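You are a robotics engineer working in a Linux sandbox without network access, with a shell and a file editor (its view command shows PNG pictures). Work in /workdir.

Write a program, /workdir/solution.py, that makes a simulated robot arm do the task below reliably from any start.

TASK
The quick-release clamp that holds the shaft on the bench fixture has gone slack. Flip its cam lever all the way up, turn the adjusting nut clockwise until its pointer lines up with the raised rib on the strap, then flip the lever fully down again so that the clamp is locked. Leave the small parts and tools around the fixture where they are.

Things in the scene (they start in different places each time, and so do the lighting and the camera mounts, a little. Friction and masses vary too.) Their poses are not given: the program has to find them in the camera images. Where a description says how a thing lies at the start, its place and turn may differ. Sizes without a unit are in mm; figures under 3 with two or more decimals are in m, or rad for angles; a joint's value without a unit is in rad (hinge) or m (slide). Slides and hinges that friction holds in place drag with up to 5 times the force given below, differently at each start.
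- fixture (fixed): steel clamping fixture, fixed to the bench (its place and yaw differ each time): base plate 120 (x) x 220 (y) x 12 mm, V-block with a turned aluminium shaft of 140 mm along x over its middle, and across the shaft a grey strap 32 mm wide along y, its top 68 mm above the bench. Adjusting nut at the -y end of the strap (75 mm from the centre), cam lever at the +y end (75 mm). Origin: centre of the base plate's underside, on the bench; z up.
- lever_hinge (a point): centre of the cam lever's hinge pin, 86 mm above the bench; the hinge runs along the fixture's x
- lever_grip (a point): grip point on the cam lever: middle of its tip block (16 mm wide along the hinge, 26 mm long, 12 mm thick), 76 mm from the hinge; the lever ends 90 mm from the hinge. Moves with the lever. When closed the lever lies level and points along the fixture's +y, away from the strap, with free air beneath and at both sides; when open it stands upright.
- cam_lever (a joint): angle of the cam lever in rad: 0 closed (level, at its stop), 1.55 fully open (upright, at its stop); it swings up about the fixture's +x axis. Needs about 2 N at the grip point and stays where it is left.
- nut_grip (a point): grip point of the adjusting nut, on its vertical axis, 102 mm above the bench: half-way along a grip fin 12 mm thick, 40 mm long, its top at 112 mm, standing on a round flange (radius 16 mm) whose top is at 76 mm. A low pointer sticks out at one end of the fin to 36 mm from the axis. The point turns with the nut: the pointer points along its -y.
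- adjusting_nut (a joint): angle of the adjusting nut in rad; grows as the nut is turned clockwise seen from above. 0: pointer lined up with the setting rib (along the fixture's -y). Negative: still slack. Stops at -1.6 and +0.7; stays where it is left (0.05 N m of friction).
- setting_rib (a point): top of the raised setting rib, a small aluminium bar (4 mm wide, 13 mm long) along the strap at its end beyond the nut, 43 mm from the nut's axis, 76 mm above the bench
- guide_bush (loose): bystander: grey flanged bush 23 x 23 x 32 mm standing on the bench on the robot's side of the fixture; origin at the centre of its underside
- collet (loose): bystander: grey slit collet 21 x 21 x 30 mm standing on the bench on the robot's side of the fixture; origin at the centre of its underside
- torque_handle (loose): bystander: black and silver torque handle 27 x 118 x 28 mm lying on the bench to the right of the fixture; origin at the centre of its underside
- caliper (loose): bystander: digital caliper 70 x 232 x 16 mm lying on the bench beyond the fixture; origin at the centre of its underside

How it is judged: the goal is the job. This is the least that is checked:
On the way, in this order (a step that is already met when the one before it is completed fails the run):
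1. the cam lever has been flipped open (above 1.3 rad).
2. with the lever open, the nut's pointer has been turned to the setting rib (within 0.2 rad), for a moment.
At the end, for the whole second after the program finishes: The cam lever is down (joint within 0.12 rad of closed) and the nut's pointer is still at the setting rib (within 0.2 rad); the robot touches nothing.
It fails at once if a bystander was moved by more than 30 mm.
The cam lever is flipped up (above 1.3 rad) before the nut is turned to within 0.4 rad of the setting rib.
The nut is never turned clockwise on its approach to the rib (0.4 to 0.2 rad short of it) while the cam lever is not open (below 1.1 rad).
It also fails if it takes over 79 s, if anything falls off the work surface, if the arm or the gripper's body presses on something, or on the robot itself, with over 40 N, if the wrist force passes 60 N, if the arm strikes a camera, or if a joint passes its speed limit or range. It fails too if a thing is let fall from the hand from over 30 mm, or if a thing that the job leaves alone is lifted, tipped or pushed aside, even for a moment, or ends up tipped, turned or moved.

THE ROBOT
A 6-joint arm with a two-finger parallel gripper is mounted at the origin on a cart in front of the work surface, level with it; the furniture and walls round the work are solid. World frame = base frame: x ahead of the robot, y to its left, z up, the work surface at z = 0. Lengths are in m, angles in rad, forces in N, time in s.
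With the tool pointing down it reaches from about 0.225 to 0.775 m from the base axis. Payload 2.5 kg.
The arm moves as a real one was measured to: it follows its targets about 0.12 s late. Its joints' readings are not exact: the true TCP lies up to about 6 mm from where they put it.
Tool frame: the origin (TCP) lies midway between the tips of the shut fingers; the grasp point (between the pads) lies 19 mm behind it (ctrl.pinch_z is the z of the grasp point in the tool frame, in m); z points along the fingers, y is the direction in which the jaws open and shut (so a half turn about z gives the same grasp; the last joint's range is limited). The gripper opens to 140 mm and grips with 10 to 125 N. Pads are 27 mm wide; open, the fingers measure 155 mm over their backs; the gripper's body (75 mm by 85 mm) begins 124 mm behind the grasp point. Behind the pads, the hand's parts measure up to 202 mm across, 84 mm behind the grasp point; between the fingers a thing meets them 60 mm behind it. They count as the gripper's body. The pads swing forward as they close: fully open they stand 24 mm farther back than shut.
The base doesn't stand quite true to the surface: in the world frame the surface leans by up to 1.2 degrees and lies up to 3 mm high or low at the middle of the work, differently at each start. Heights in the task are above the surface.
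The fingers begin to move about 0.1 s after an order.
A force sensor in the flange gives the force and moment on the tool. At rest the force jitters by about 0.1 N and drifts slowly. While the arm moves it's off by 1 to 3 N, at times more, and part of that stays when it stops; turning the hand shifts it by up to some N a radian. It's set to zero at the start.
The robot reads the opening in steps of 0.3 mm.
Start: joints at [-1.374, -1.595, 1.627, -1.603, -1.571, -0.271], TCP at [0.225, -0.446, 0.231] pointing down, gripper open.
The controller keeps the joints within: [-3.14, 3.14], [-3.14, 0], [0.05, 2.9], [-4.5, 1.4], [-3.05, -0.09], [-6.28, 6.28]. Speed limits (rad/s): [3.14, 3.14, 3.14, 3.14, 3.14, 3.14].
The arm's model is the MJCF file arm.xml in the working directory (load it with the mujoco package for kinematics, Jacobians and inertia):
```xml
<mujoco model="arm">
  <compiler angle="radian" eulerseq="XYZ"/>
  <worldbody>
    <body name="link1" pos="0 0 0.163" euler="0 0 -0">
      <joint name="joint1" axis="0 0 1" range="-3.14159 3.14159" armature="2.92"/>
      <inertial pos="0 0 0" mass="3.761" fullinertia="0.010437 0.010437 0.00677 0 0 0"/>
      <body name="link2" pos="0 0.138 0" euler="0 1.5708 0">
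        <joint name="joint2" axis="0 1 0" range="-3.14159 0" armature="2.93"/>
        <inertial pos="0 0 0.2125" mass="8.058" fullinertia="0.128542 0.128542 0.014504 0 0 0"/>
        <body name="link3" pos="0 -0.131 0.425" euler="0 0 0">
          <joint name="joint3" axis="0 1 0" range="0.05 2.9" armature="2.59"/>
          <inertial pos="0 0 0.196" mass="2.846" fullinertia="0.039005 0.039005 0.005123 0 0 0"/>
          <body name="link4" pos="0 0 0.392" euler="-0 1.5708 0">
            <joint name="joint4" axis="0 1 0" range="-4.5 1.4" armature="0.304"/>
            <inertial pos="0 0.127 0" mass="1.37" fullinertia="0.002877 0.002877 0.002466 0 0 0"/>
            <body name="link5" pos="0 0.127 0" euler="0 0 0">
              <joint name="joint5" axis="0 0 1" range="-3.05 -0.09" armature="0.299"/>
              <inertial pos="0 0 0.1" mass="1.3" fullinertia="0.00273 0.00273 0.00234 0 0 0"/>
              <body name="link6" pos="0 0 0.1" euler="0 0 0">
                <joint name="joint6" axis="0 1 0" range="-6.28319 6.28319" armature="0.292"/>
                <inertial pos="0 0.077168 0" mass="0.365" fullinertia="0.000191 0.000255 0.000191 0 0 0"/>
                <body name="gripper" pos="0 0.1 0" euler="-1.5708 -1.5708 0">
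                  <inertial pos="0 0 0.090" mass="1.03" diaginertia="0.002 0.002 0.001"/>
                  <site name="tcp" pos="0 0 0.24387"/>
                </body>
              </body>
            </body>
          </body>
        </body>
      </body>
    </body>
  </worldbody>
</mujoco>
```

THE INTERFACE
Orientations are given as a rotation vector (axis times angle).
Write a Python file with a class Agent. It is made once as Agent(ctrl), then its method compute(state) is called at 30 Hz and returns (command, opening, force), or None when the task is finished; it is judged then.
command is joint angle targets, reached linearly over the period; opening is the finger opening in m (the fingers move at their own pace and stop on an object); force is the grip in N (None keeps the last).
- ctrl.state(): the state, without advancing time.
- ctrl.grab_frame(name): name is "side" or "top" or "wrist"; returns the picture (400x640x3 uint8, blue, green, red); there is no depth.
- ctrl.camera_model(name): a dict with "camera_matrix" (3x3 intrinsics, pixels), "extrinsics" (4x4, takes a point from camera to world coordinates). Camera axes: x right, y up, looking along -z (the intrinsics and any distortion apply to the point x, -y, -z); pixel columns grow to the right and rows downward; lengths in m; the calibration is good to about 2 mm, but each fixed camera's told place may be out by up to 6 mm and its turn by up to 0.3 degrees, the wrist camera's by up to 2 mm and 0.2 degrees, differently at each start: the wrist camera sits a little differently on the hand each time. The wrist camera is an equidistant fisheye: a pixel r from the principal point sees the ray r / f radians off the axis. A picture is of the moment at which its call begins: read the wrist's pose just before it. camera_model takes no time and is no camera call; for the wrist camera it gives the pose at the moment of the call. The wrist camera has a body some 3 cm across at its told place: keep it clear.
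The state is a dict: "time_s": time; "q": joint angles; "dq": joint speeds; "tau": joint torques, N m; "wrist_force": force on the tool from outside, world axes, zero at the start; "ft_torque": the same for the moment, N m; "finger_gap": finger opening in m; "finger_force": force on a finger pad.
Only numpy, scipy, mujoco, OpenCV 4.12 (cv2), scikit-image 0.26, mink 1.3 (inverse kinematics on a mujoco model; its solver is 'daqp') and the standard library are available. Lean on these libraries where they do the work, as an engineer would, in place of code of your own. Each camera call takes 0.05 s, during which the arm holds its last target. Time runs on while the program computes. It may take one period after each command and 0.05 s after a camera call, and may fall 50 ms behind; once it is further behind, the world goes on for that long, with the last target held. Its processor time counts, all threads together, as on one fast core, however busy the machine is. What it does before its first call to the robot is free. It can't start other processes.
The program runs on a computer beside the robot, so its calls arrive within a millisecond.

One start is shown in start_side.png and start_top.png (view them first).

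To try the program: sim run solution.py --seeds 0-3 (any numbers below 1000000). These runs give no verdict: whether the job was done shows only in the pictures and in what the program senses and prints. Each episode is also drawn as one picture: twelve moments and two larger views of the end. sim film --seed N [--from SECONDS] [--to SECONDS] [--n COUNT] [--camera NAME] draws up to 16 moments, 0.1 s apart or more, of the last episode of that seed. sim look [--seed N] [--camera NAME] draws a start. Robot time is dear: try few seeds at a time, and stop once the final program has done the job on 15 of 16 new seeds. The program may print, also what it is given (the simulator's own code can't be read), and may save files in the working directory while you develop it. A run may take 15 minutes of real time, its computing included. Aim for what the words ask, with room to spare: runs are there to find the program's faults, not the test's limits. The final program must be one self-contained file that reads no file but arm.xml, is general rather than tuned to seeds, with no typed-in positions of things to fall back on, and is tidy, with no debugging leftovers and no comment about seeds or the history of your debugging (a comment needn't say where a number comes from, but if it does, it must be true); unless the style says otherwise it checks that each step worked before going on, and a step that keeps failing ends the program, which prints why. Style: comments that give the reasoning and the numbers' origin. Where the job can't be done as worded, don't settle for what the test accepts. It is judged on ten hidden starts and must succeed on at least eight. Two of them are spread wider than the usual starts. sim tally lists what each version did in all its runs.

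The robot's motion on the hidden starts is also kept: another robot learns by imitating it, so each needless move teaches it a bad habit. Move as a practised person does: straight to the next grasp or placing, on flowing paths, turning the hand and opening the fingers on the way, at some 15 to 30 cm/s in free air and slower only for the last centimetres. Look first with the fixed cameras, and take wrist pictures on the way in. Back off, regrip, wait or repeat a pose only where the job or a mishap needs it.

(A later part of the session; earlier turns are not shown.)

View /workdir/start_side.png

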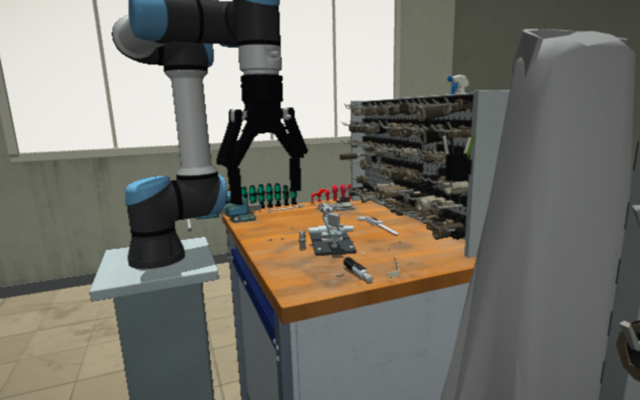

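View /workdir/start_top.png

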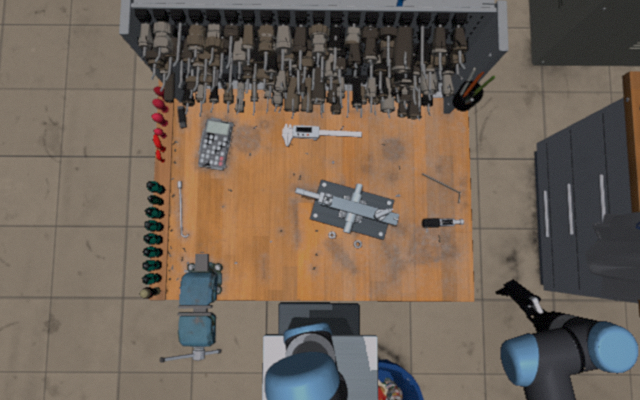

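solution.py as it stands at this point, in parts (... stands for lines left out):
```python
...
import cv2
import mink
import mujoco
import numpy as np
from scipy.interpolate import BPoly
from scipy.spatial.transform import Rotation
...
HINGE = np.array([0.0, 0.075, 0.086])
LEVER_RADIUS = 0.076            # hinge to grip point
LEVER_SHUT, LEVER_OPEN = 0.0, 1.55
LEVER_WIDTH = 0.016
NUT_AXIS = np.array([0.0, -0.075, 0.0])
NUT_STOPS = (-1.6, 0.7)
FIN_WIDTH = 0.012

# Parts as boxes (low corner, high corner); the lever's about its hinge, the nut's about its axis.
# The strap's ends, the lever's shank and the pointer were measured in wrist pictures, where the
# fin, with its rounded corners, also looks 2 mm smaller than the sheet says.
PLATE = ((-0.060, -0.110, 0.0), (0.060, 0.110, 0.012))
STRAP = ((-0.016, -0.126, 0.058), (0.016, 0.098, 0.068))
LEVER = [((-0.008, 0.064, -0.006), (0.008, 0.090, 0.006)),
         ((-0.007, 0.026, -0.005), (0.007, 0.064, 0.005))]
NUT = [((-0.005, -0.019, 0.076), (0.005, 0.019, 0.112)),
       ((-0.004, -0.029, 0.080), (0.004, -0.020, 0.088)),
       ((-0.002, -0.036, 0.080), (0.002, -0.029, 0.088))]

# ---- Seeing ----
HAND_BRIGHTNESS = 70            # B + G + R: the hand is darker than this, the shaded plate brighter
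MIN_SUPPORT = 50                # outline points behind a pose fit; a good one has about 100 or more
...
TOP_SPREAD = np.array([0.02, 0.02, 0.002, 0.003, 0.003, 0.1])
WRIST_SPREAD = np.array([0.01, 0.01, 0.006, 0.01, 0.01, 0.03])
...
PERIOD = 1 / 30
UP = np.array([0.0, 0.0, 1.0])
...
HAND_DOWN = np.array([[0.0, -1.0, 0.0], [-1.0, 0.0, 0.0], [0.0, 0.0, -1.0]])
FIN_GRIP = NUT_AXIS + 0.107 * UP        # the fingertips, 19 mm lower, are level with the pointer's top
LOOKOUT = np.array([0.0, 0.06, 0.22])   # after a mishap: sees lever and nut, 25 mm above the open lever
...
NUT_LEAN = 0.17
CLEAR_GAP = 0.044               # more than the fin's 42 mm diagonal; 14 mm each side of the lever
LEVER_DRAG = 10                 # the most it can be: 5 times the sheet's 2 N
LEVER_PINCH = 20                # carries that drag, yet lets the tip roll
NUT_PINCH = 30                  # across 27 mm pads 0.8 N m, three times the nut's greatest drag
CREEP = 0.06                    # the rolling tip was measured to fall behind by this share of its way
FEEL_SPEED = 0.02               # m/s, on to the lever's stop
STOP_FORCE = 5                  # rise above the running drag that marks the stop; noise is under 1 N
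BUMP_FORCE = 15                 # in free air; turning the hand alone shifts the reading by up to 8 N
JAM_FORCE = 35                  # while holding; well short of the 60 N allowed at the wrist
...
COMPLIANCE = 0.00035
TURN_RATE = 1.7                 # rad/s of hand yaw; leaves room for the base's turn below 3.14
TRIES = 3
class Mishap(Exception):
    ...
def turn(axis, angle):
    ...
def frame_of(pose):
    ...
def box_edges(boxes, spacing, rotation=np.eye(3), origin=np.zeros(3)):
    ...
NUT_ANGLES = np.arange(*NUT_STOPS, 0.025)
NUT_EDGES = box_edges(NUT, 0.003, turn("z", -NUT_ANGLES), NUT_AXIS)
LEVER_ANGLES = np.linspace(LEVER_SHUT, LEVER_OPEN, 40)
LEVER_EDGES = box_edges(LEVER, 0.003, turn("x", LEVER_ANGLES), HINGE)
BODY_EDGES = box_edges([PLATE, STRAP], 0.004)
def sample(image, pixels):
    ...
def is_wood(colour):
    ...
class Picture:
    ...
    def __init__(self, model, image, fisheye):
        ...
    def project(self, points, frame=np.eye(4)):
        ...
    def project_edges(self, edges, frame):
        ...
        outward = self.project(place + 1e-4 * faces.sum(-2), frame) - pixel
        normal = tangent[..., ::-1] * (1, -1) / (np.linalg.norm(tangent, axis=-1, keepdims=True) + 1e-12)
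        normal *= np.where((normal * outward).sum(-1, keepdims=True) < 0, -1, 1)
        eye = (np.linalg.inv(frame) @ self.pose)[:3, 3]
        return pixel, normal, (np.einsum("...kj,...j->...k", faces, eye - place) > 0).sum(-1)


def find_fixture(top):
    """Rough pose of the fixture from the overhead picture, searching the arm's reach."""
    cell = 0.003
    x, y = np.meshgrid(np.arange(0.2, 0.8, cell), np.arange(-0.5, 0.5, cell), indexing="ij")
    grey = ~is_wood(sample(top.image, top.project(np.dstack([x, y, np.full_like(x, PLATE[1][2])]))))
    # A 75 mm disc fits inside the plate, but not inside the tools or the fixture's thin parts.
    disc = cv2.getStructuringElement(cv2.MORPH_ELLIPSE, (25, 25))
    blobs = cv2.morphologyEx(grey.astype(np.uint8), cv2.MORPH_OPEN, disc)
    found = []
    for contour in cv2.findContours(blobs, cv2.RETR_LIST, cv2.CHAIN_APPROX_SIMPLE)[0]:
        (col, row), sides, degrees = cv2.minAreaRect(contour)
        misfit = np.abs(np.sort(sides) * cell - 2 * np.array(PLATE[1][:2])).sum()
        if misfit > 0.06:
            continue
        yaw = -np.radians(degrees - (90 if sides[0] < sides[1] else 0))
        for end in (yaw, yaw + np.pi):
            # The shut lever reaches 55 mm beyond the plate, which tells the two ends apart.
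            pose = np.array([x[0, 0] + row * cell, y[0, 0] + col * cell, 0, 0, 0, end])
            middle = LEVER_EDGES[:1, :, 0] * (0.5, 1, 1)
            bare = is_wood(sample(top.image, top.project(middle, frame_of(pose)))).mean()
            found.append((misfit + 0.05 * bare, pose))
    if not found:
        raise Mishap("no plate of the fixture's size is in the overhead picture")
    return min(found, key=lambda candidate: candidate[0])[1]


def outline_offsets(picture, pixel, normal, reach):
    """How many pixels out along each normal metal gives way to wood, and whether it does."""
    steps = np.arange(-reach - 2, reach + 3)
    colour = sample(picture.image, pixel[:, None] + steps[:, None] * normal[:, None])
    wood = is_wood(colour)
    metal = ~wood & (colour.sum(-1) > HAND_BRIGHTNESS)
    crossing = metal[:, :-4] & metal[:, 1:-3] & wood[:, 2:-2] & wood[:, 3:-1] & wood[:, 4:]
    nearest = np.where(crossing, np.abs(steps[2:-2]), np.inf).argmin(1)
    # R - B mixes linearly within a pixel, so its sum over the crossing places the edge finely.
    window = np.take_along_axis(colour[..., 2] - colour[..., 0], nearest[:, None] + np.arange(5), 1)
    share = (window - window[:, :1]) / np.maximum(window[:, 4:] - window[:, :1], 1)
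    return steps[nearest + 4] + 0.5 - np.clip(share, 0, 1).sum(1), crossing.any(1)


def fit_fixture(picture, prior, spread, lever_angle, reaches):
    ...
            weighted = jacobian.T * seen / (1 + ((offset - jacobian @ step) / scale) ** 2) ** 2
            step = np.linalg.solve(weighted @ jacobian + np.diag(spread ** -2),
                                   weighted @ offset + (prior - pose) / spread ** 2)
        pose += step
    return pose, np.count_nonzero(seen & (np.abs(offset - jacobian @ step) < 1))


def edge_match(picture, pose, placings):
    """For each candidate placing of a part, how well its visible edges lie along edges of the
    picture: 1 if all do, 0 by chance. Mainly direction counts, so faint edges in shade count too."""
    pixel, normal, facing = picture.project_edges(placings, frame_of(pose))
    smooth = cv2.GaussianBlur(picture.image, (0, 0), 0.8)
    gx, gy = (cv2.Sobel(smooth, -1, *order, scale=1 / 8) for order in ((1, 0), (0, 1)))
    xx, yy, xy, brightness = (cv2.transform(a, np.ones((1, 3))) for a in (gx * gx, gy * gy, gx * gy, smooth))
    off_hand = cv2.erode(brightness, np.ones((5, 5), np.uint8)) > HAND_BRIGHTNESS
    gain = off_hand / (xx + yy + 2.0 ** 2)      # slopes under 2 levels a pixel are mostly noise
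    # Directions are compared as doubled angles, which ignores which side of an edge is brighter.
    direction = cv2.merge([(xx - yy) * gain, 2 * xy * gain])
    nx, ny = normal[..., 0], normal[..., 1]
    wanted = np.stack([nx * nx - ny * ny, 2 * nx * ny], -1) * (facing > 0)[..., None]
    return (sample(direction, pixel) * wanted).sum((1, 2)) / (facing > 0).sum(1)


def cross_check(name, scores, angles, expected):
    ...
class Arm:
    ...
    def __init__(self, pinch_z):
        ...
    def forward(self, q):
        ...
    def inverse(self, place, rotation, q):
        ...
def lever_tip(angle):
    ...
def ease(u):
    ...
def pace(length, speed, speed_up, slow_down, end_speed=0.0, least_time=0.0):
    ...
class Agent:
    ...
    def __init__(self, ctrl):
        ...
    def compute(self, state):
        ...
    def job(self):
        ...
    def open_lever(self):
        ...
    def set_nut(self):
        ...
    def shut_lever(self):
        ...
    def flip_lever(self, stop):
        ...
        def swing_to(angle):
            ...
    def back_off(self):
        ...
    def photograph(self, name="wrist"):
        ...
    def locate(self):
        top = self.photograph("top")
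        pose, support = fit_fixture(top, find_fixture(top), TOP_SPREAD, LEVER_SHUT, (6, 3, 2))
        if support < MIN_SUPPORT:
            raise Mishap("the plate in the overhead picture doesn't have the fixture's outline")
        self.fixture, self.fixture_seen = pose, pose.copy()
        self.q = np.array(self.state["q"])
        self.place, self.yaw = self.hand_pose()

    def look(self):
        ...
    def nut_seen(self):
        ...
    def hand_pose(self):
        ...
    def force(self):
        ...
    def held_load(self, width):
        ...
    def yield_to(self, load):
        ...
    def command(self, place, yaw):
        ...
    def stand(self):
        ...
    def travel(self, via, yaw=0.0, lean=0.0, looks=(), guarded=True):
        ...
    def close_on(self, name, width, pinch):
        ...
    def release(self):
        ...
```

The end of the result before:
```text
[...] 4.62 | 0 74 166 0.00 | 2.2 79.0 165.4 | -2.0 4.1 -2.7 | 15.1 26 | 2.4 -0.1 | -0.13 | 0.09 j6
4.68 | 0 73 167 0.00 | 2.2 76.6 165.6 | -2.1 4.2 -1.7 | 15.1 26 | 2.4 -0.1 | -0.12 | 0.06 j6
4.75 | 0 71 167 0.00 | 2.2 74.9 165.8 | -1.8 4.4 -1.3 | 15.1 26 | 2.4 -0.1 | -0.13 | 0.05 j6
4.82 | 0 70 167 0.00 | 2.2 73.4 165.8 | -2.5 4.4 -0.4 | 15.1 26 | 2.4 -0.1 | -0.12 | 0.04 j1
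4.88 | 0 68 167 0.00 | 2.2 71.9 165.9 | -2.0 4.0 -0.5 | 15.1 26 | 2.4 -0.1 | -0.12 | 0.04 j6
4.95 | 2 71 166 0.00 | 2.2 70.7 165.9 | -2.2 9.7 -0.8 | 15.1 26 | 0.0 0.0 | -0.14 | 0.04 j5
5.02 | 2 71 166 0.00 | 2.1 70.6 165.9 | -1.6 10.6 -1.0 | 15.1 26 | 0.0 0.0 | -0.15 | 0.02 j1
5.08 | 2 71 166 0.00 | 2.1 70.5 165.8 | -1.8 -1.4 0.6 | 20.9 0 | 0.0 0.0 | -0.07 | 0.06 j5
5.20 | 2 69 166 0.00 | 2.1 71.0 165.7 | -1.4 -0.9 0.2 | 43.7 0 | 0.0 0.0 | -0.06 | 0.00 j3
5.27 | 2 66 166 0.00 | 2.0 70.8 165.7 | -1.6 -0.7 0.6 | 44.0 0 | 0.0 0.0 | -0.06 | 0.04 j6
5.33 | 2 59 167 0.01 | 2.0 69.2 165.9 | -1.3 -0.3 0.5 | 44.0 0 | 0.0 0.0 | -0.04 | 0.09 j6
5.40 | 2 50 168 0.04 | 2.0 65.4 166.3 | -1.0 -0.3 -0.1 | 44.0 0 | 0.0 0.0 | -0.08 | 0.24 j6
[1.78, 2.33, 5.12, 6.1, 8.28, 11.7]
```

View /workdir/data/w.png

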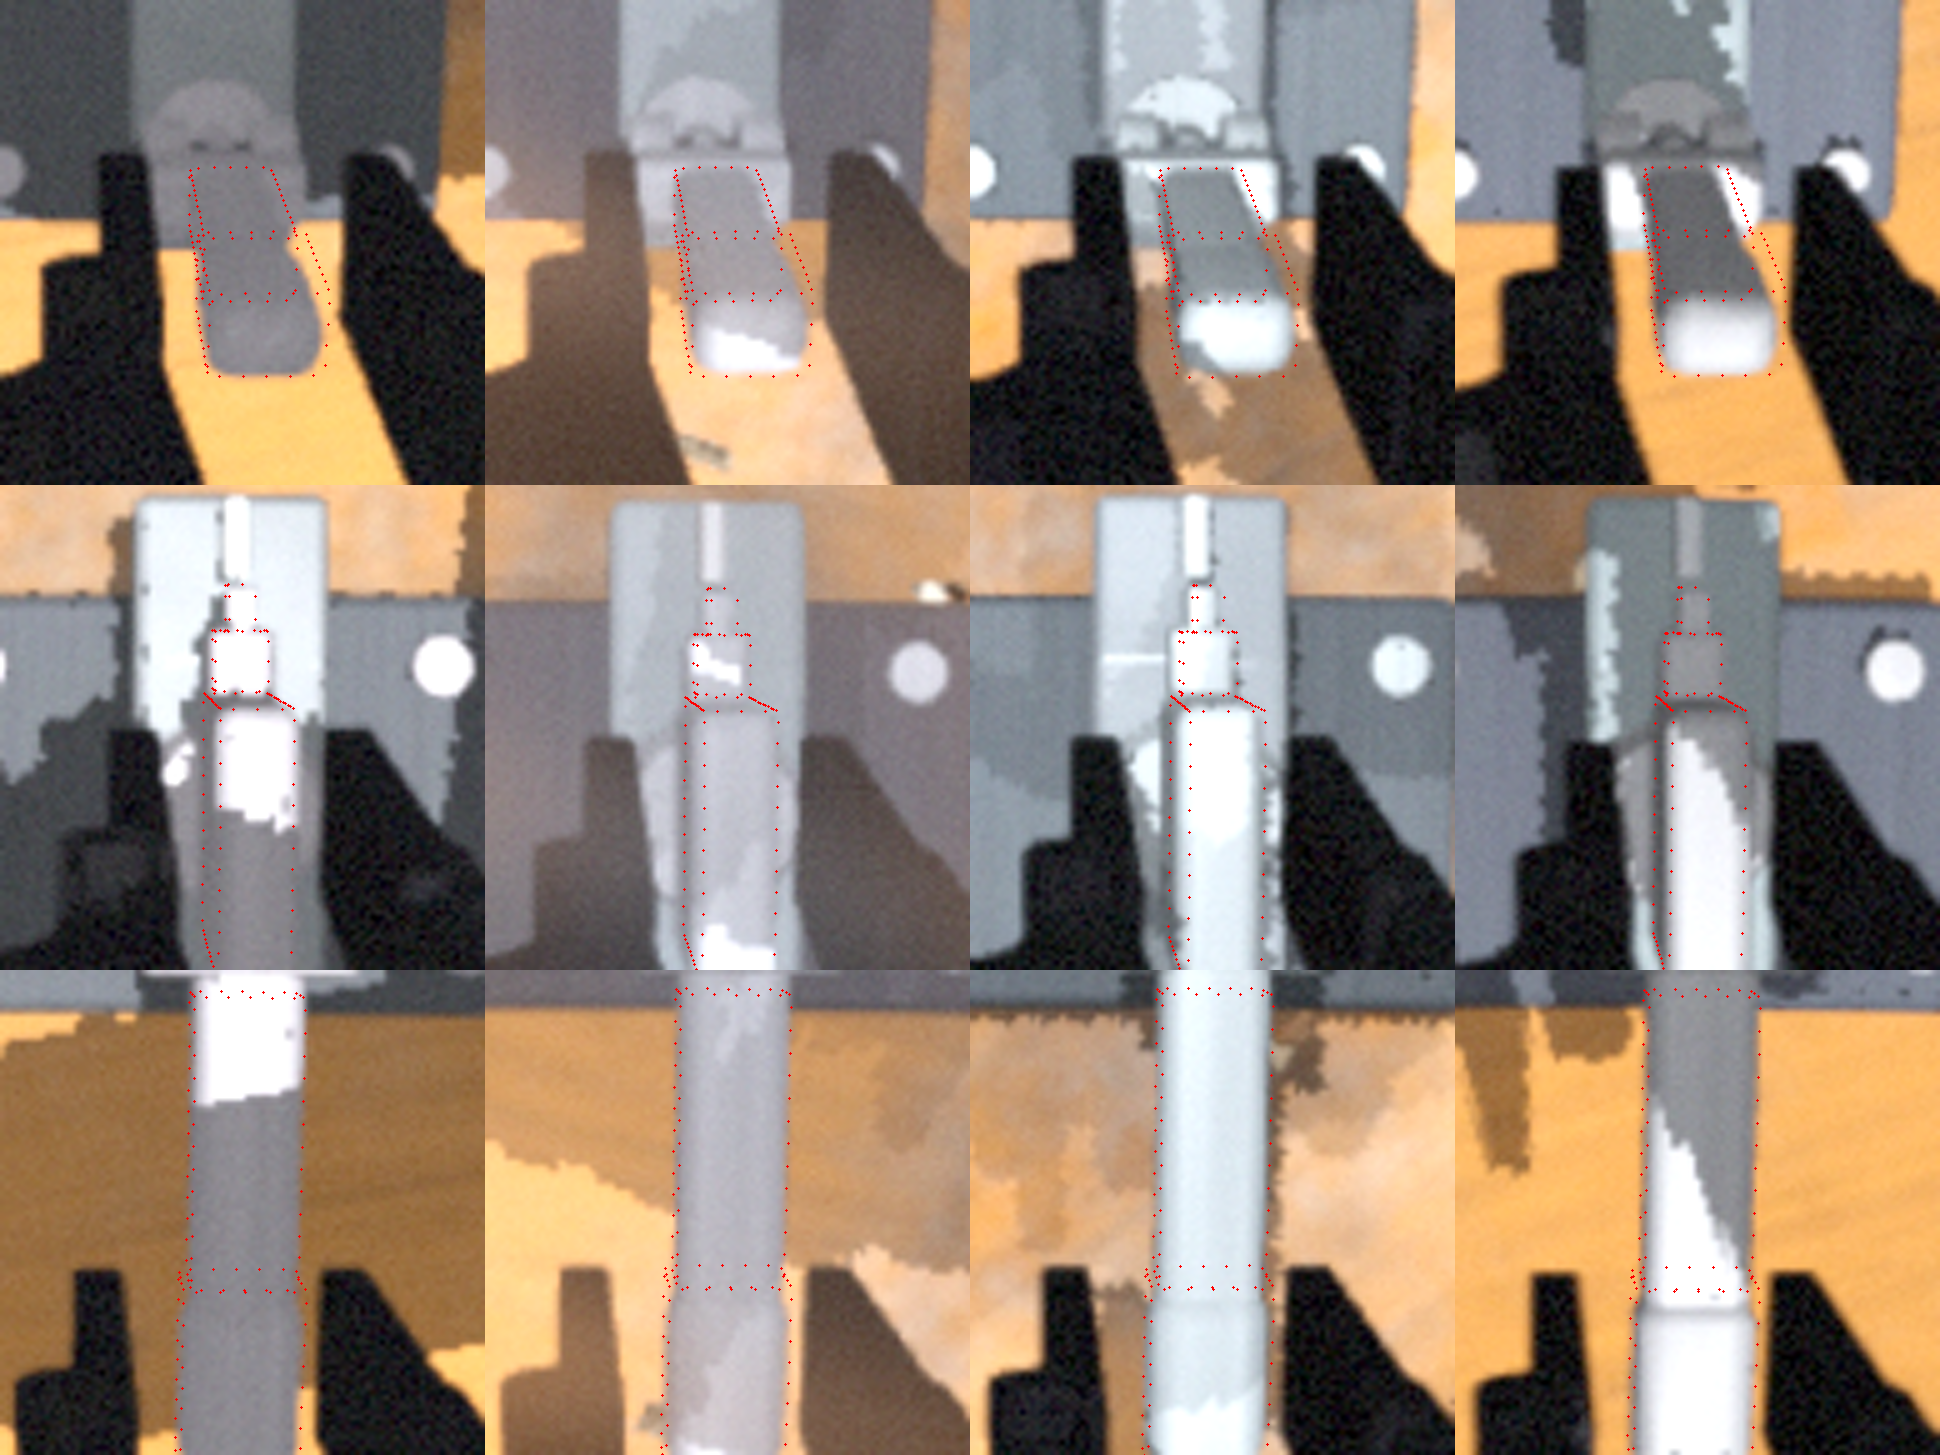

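```bash
cd /workdir; mkdir -p data/lw data/lt; mv pics/look_* data/lt/; for s in 3 $(seq 200 234); do f=$(sim look --seed $s --camera wrist | awk '{print $2}'); mv $f data/lw/$s.png; done; for s in $(seq 300 379); do f=$(sim look --seed $s --camera top | awk '{print $2}'); mv $f data/lt/s$s.png; done; python - <<'E'
import cv2,glob,numpy as np,pickle,sys
I=[cv2.resize(cv2.imread(f),(320,200),interpolation=cv2.INTER_AREA) for f in sorted(glob.glob('data/lw/*'))]
cv2.imwrite('data/w.png',np.vstack([np.hstack(I[i:i+6]) for i in range(0,36,6)]))
from solution import *
d=pickle.load(open(sorted(glob.glob('data/p0_*'))[0],'rb'));A=[]
for f in sorted(glob.glob('data/lt/*')):
    P=Picture(d['top'][0],cv2.imread(f),False)
    try: a=find_fixture(P); b,n=fit_fixture(P,a,TOP_SPREAD,0,(6,3,2)); A.append((n,f,b[[0,1,5]].round(2)))
    except Mishap as e: print(f,e)
print(sorted(A)[:6]); B=np.array([a[2] for a in A]);print(B.min(0),B.max(0))
k=np.argsort(-np.maximum(B[:,0]+.075*np.sin(B[:,2]),B[:,0]-.151*np.sin(B[:,2])))[:5]; print([A[i] for i in k])
L,PP=pickle.load(open(glob.glob('data/s_*0.517.pkl')[0],'rb'))
I=[p[3] for p in PP];cv2.imwrite('data/w2.png',np.vstack([np.hstack(I[:3]),np.hstack(I[3:6])]))
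E
```

View /workdir/data/w.png

View /workdir/data/w2.png

```text
[(np.int64(152), 'data/lt/s316.png', array([0.61, 0.04, 3.66])), (np.int64(156), 'data/lt/s313.png', array([ 0.59, -0.14, -0.37])), (np.int64(172), 'data/lt/s327.png', array([ 0.54, -0.14, -0.81])), (np.int64(189), 'data/lt/look_31.png', array([ 0.47, -0.16, -0.62])), (np.int64(194), 'data/lt/s337.png', array([ 0.53, -0.18,  0.3 ])), (np.int64(194), 'data/lt/s371.png', array([ 0.48, -0.07, -0.52]))]
[ 0.4  -0.2  -0.86] [0.64 0.14 3.66]
[(np.int64(152), 'data/lt/s316.png', array([0.61, 0.04, 3.66])), (np.int64(214), 'data/lt/s376.png', array([ 0.59,  0.02, -0.58])), (np.int64(214), 'data/lt/s370.png', array([0.63, 0.08, 0.42])), (np.int64(222), 'data/lt/s302.png', array([ 0.62,  0.07, -0.27])), (np.int64(206), 'data/lt/s364.png', array([ 0.59, -0.04, -0.47]))]
```

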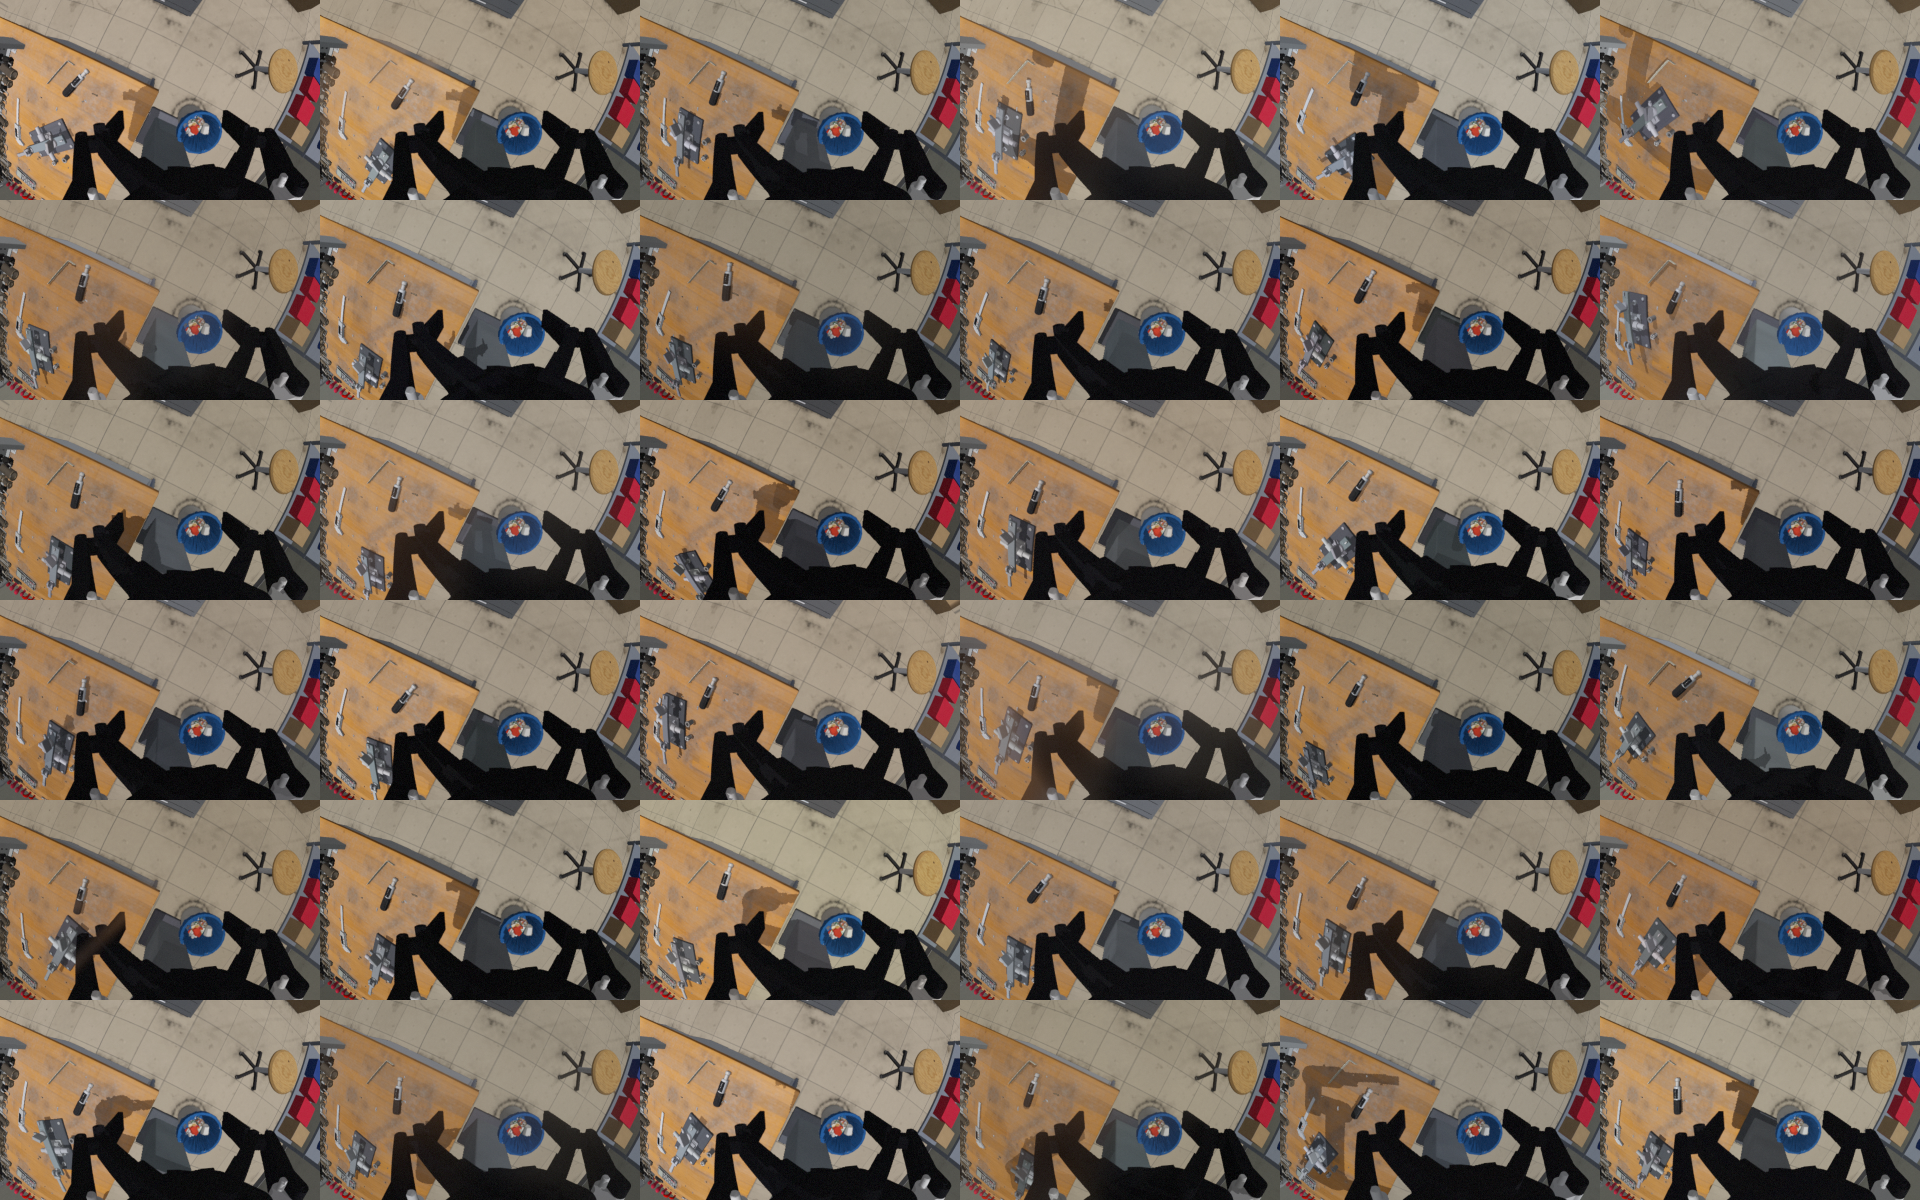

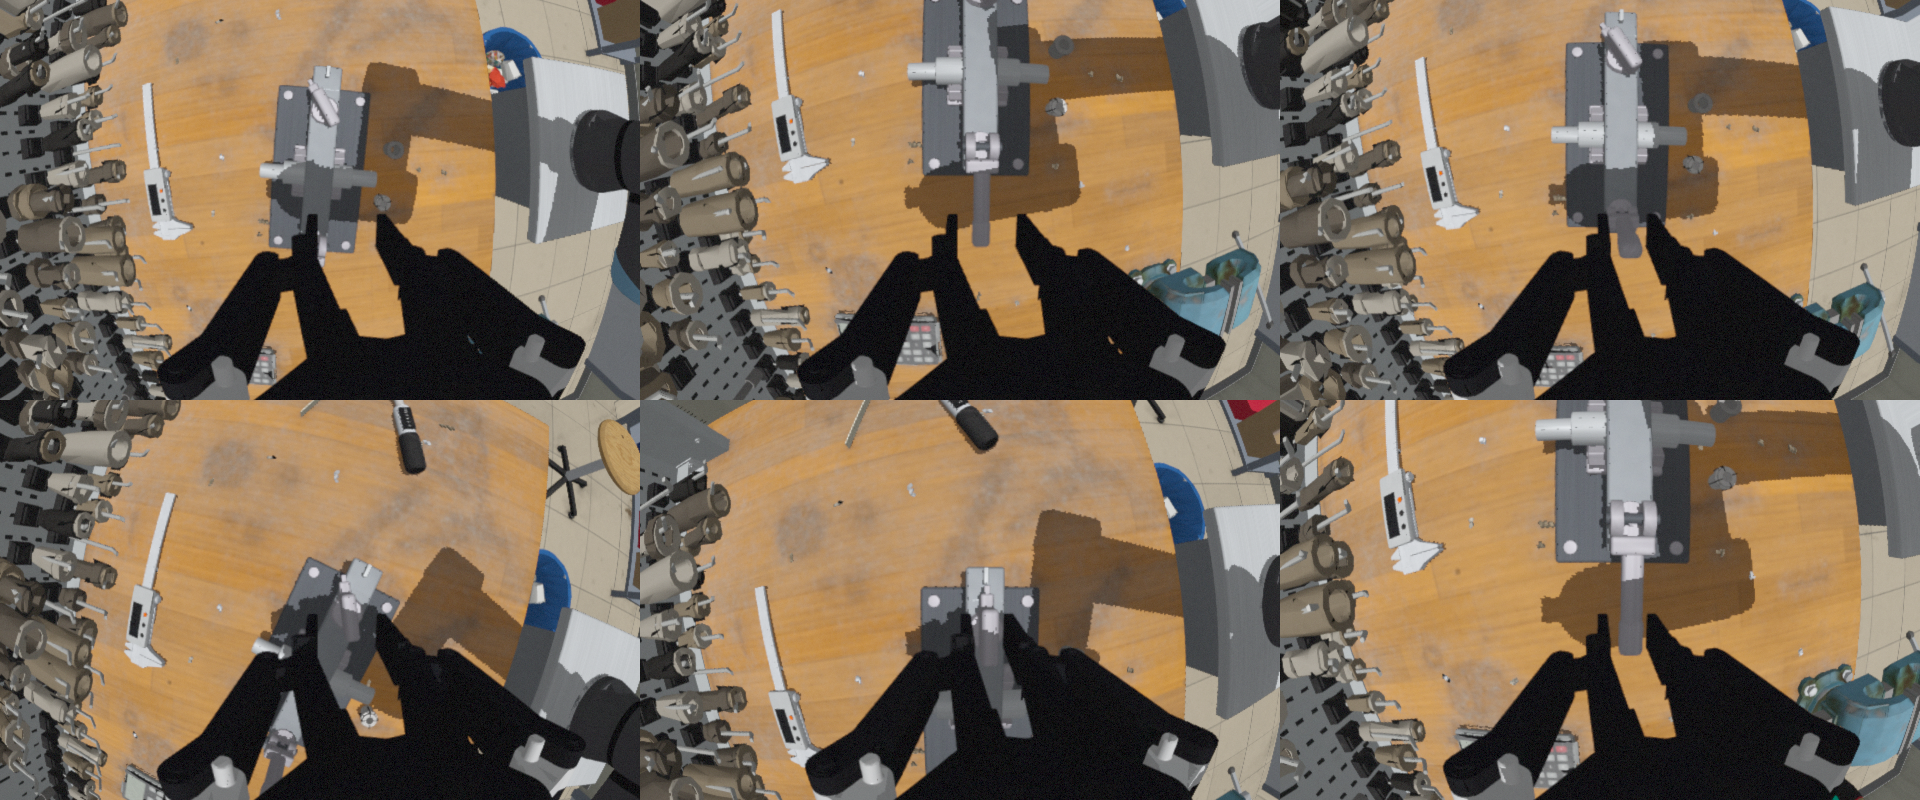

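```bash
cd /workdir; python - <<'E'
import cv2,glob,numpy as np,pickle,sys
from solution import *
I=[];M=[]
for s in (316,313,327,337):
    im=cv2.imread(f'data/lt/s{s}.png')[80:290,220:460]
    I.append(cv2.resize(im,None,fx=2,fy=2,interpolation=cv2.INTER_CUBIC)); M.append(cv2.cvtColor(cv2.resize(is_wood(im.astype(float)).astype(np.uint8)*255,None,fx=2,fy=2),cv2.COLOR_GRAY2BGR))
L,PP=pickle.load(open(glob.glob('data/s_17992215*0.652.pkl')[0],'rb'))
W=[PP[k][3][:,100:580] for k in (0,1,2,3)]
WM=[cv2.cvtColor(is_wood(im.astype(float)).astype(np.uint8)*255,cv2.COLOR_GRAY2BGR) for im in W]
cv2.imwrite('data/w.png',np.vstack([np.hstack(a) for a in (I,M,W,WM)]))
np.set_printoptions(precision=4,suppress=True)
for f in sorted(glob.glob('data/s_17992215*')):
    print(f)
    for t,K,E,im,s,la in pickle.load(open(f,'rb'))[1]:
        print(*fit_fixture(Picture({'camera_matrix':K,'extrinsics':E},im,True),s,WRIST_SPREAD,la,(12,6,3,3)))
E
```

View /workdir/data/w.png

```text
data/s_1799221517_0.517.pkl
[ 0.5159 -0.0008 -0.0032  0.0021 -0.0148 -0.1898] 151
[ 0.5165 -0.001  -0.0039  0.0031 -0.0225 -0.188 ] 169
[ 0.5163 -0.0012 -0.0033  0.0065 -0.0265 -0.1894] 169
[ 0.5153 -0.001  -0.0033  0.0077 -0.0283 -0.1892] 107
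[ 0.5158 -0.0013 -0.0033  0.0072 -0.0248 -0.1878] 78
[ 0.5168 -0.0012 -0.0036  0.0056 -0.0253 -0.1891] 136
data/s_1799221517_0.652.pkl
[ 0.6508 -0.1071  0.0012  0.0044 -0.0083  0.2631] 158
[ 0.6513 -0.1072  0.      0.0058 -0.0184  0.2642] 171
[ 0.6512 -0.1072  0.0004  0.0103 -0.0178  0.2642] 169
[ 0.6502 -0.1082  0.0006  0.0153 -0.0218  0.2638] 119
[ 0.6507 -0.1077  0.0009  0.0194 -0.0227  0.2649] 68
[ 0.6516 -0.1072 -0.0002  0.01   -0.0192  0.2636] 135
data/s_1799221518_0.464.pkl
[ 0.4623 -0.1798 -0.0005  0.0023 -0.0033 -0.6203] 126
[ 0.4638 -0.1797 -0.0006  0.0015 -0.0025 -0.6212] 145
[ 0.4634 -0.1798 -0.0004  0.0056 -0.0013 -0.6205] 139
[ 0.4609 -0.1807 -0.0009  0.0058 -0.0046 -0.6212] 112
[ 0.4621 -0.1794  0.0038  0.0075 -0.0009 -0.6199] 55
[ 0.4645 -0.18   -0.0008  0.0061 -0.005  -0.6202] 125
data/s_1799221522_0.539.pkl
[ 0.5385  0.0429 -0.0017  0.0093 -0.0049 -0.3163] 158
[ 0.539   0.0425 -0.0027  0.0078 -0.0052 -0.3145] 175
[ 0.5386  0.0419 -0.0018  0.0124 -0.0076 -0.3142] 171
[ 0.5364  0.0409 -0.0027  0.0159 -0.0093 -0.3116] 126
[ 0.5386  0.0416 -0.0027  0.0167 -0.0058 -0.3163] 78
[ 0.5392  0.0418 -0.0017  0.0106 -0.0042 -0.3144] 138
```

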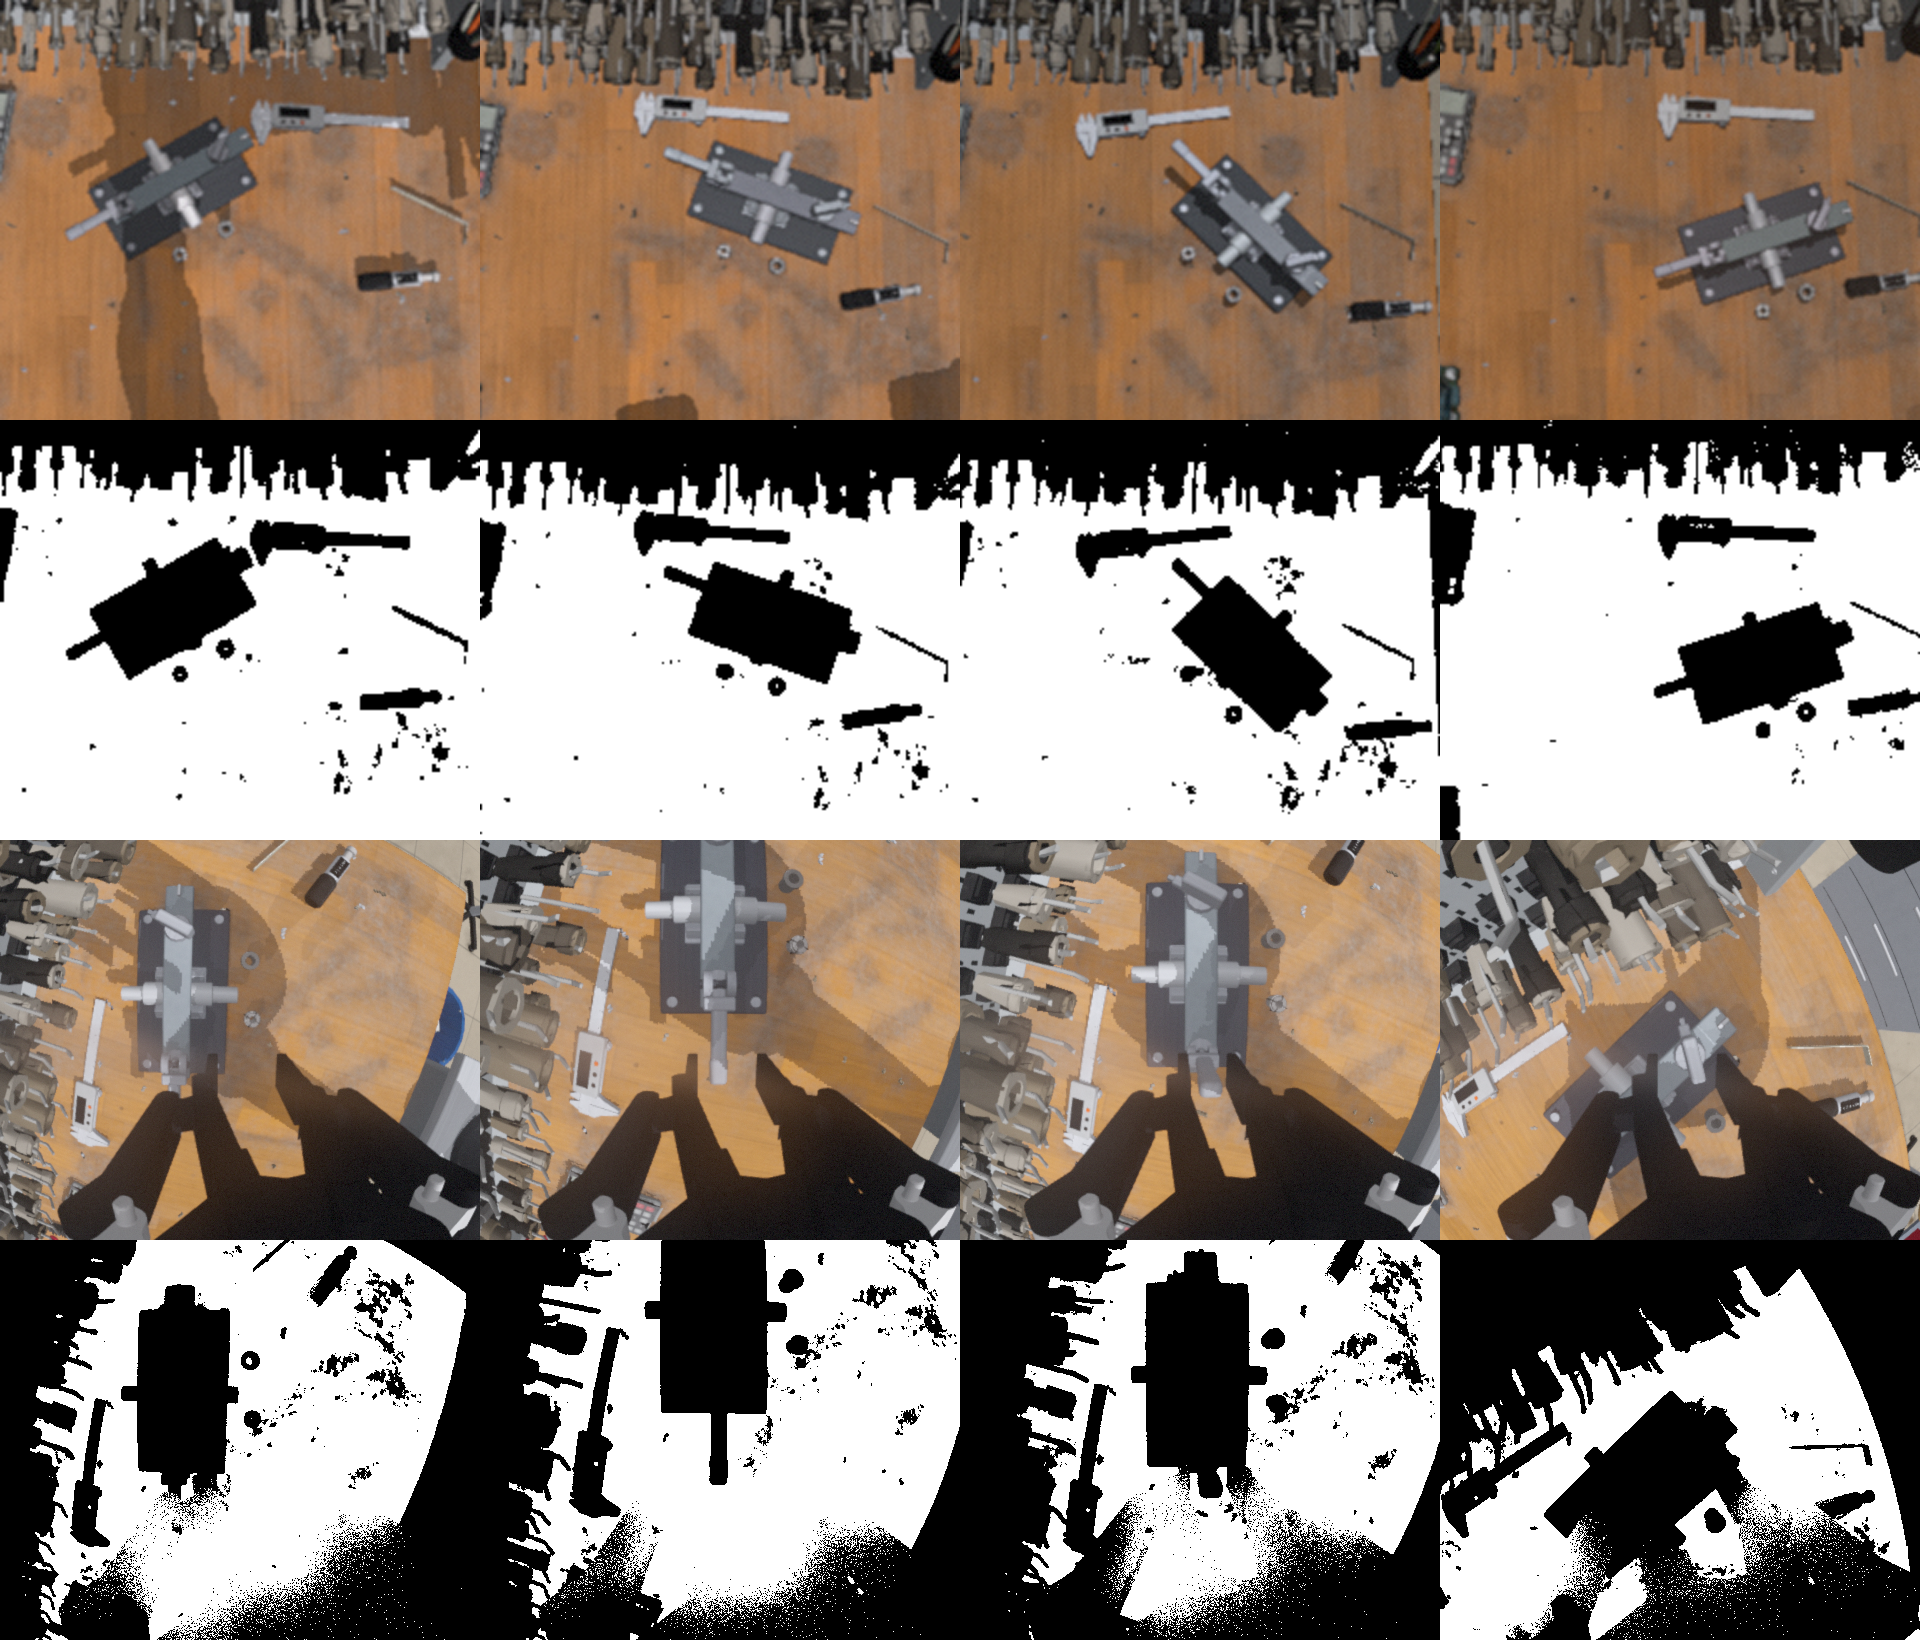

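```bash
cd /workdir; python - <<'E'
s=open('solution.py').read()
def rep(a,b):
    global s
    assert s.count(a)==1,(a,s.count(a)); s=s.replace(a,b)
a=s.index("def find_fixture");b=s.index("def outline_offsets")
s=s[:a]+s[b:]
rep("def edge_match(",'''def find_fixture(top):
    """Pose of the fixture from the overhead picture, searching the arm's reach."""
    cell = 0.003
    x, y = np.meshgrid(np.arange(0.2, 0.8, cell), np.arange(-0.5, 0.5, cell), indexing="ij")
    grey = ~is_wood(sample(top.image, top.project(np.dstack([x, y, np.full_like(x, PLATE[1][2])]))))
    # A 75 mm disc fits inside the plate, but not inside the tools or the fixture's thin parts.
    disc = cv2.getStructuringElement(cv2.MORPH_ELLIPSE, (25, 25))
    blobs = cv2.morphologyEx(grey.astype(np.uint8), cv2.MORPH_OPEN, disc)
    fits = []
    for contour in cv2.findContours(blobs, cv2.RETR_LIST, cv2.CHAIN_APPROX_SIMPLE)[0]:
        (col, row), sides, degrees = cv2.minAreaRect(contour)
        if np.abs(np.sort(sides) * cell - 2 * np.array(PLATE[1][:2])).sum() > 0.06:
            continue
        yaw = -np.radians(degrees - (90 if sides[0] < sides[1] else 0))
        # The plate fits either way round; the outlines of lever and strap fit only one way.
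        for end in (yaw, yaw + np.pi):
            rough = np.array([x[0, 0] + row * cell, y[0, 0] + col * cell, 0, 0, 0, end])
            fits.append(fit_fixture(top, rough, TOP_SPREAD, LEVER_SHUT, (6, 3, 2)))
    pose, support = max(fits, key=lambda fit: fit[1], default=(None, 0))
    if support < MIN_SUPPORT:
        raise Mishap("nothing in the overhead picture has the fixture's outline")
    return pose


def edge_match(''')
a=s.index('        top = self.photograph("top")');b=s.index('        self.q = np.array(self.state["q"])')
s=s[:a]+'''        self.fixture = find_fixture(self.photograph("top"))
        self.fixture_seen = self.fixture.copy()
'''+s[b:]
rep("LEVER = [((-0.008, 0.064, -0.006), (0.008, 0.090, 0.006)),\n         ((-0.007, 0.026, -0.005), (0.007, 0.064, 0.005))]",
    "LEVER = [((-0.0075, 0.066, -0.005), (0.0075, 0.089, 0.005)),\n         ((-0.0065, 0.026, -0.004), (0.0065, 0.066, 0.004))]")
rep("# fin, with its rounded corners, also looks 2 mm smaller than the sheet says.","# fin and the lever's tip, with their rounded corners, also look 1 to 3 mm smaller than they are.")
open('solution.py','w').write(s)
E
python - <<'E'
import cv2,glob,numpy as np,pickle,sys
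import solution as S
from solution import *
d=pickle.load(open(sorted(glob.glob('data/p0_*'))[0],'rb'));A=[];sup=[]
ff=S.fit_fixture
def g(*a):
    r=ff(*a);sup.append(r[1]);return r
S.fit_fixture=g
for f in sorted(glob.glob('data/lt/*')):
    sup.clear();p=find_fixture(Picture(d['top'][0],cv2.imread(f),False)); q=sorted(sup); A.append((int(q[-1]-q[-2]),f,round(p[5],2)))
print(sorted(A)[:6],min(a[2] for a in A),max(a[2] for a in A))
for f in sorted(glob.glob('data/s_*')):
    PP=pickle.load(open(f,'rb'))[1];o=[]
    for k in (2,5):
        t,K,E,im,s,la=PP[k];P=Picture({'camera_matrix':K,'extrinsics':E},im,True);p,n=ff(P,s,WRIST_SPREAD,la,(12,6,3,3));m=edge_match(P,p,LEVER_EDGES);o+=[n,LEVER_ANGLES[m.argmax()],m.max(),m[abs(LEVER_ANGLES-la)>.25].max()]
    print(np.round(o,2))
E
```

```text
[(38, 'data/lt/s364.png', np.float64(-0.46)), (40, 'data/lt/look_4.png', np.float64(-0.26)), (44, 'data/lt/s310.png', np.float64(0.02)), (45, 'data/lt/s329.png', np.float64(0.41)), (46, 'data/lt/look_30.png', np.float64(0.01)), (49, 'data/lt/s321.png', np.float64(-0.13))] -0.86 0.64
[179.     1.55   0.69   0.2  136.     0.     0.59   0.41]
[182.     1.55   0.68   0.21 129.     0.     0.59   0.32]
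[177.     1.55   0.59   0.23 131.     0.     0.55   0.46]
[1.85e+02 1.55e+00 6.90e-01 2.40e-01 1.32e+02 8.00e-02 5.80e-01 3.40e-01]
[1.85e+02 1.55e+00 5.10e-01 1.80e-01 1.31e+02 0.00e+00 5.50e-01 3.30e-01]
[1.77e+02 1.55e+00 6.10e-01 2.30e-01 1.33e+02 8.00e-02 5.50e-01 4.50e-01]
[1.47e+02 1.55e+00 5.80e-01 1.20e-01 1.10e+02 0.00e+00 5.50e-01 4.30e-01]
[1.83e+02 1.55e+00 7.20e-01 1.80e-01 1.39e+02 0.00e+00 6.00e-01 3.90e-01]
```

```bash
cd /workdir; cat solution.py dev/wrap.py - > dev/fault.py <<'E'
_B=Agent
class Agent(_B):
    done=None
    def held_load(s,w):
        s.done=s.done or set()
        k=None
        if w==LEVER_WIDTH and .125<s.place[2]<.135: k='up' if 'nut' not in s.done else 'down'
        if w==FIN_WIDTH and .3<s.yaw<.45: k='nut'
        if k and k not in s.done:
            s.done.add(k); raise Mishap('injected '+k)
        return super().held_load(w)
    def back_off(s):
        yield from super().back_off(); print('  after back-off lever %.2f nut %.2f'%(s.lever_angle,NUT_ANGLES[s.nut_scores.argmax()]))
E
sim run dev/fault.py --seeds 316
```

```text
seed 316: ran (25.68 s)
  peaks (forces smoothed over 0.04 s; joint_speed as a share of its limit): {'wrist_N': 24.35, 'joint_speed': 0.42}
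  printed:
    Mishap while opening the lever: injected up
      after back-off lever 0.36 nut -0.68
      see lever 1.55 score 0.67 lead 0.00
    Mishap while turning the nut: injected nut
      after back-off lever 1.55 nut -0.53
      see nut 0.10 score 0.37 lead 0.00
    Mishap while shutting the lever: injected down
      after back-off lever 0.83 nut 0.10
      see lever 0.00 score 0.56 lead 0.00
    Done: the nut is at the rib and the lever is down.
    data/s_1799221923_0.612.pkl [ 0.612  0.024  0.003 -0.009 -0.009  0.522] nut0 -0.65
seed 316 drawn, picture: /workdir/pics/film_20_316.png
1 run
```

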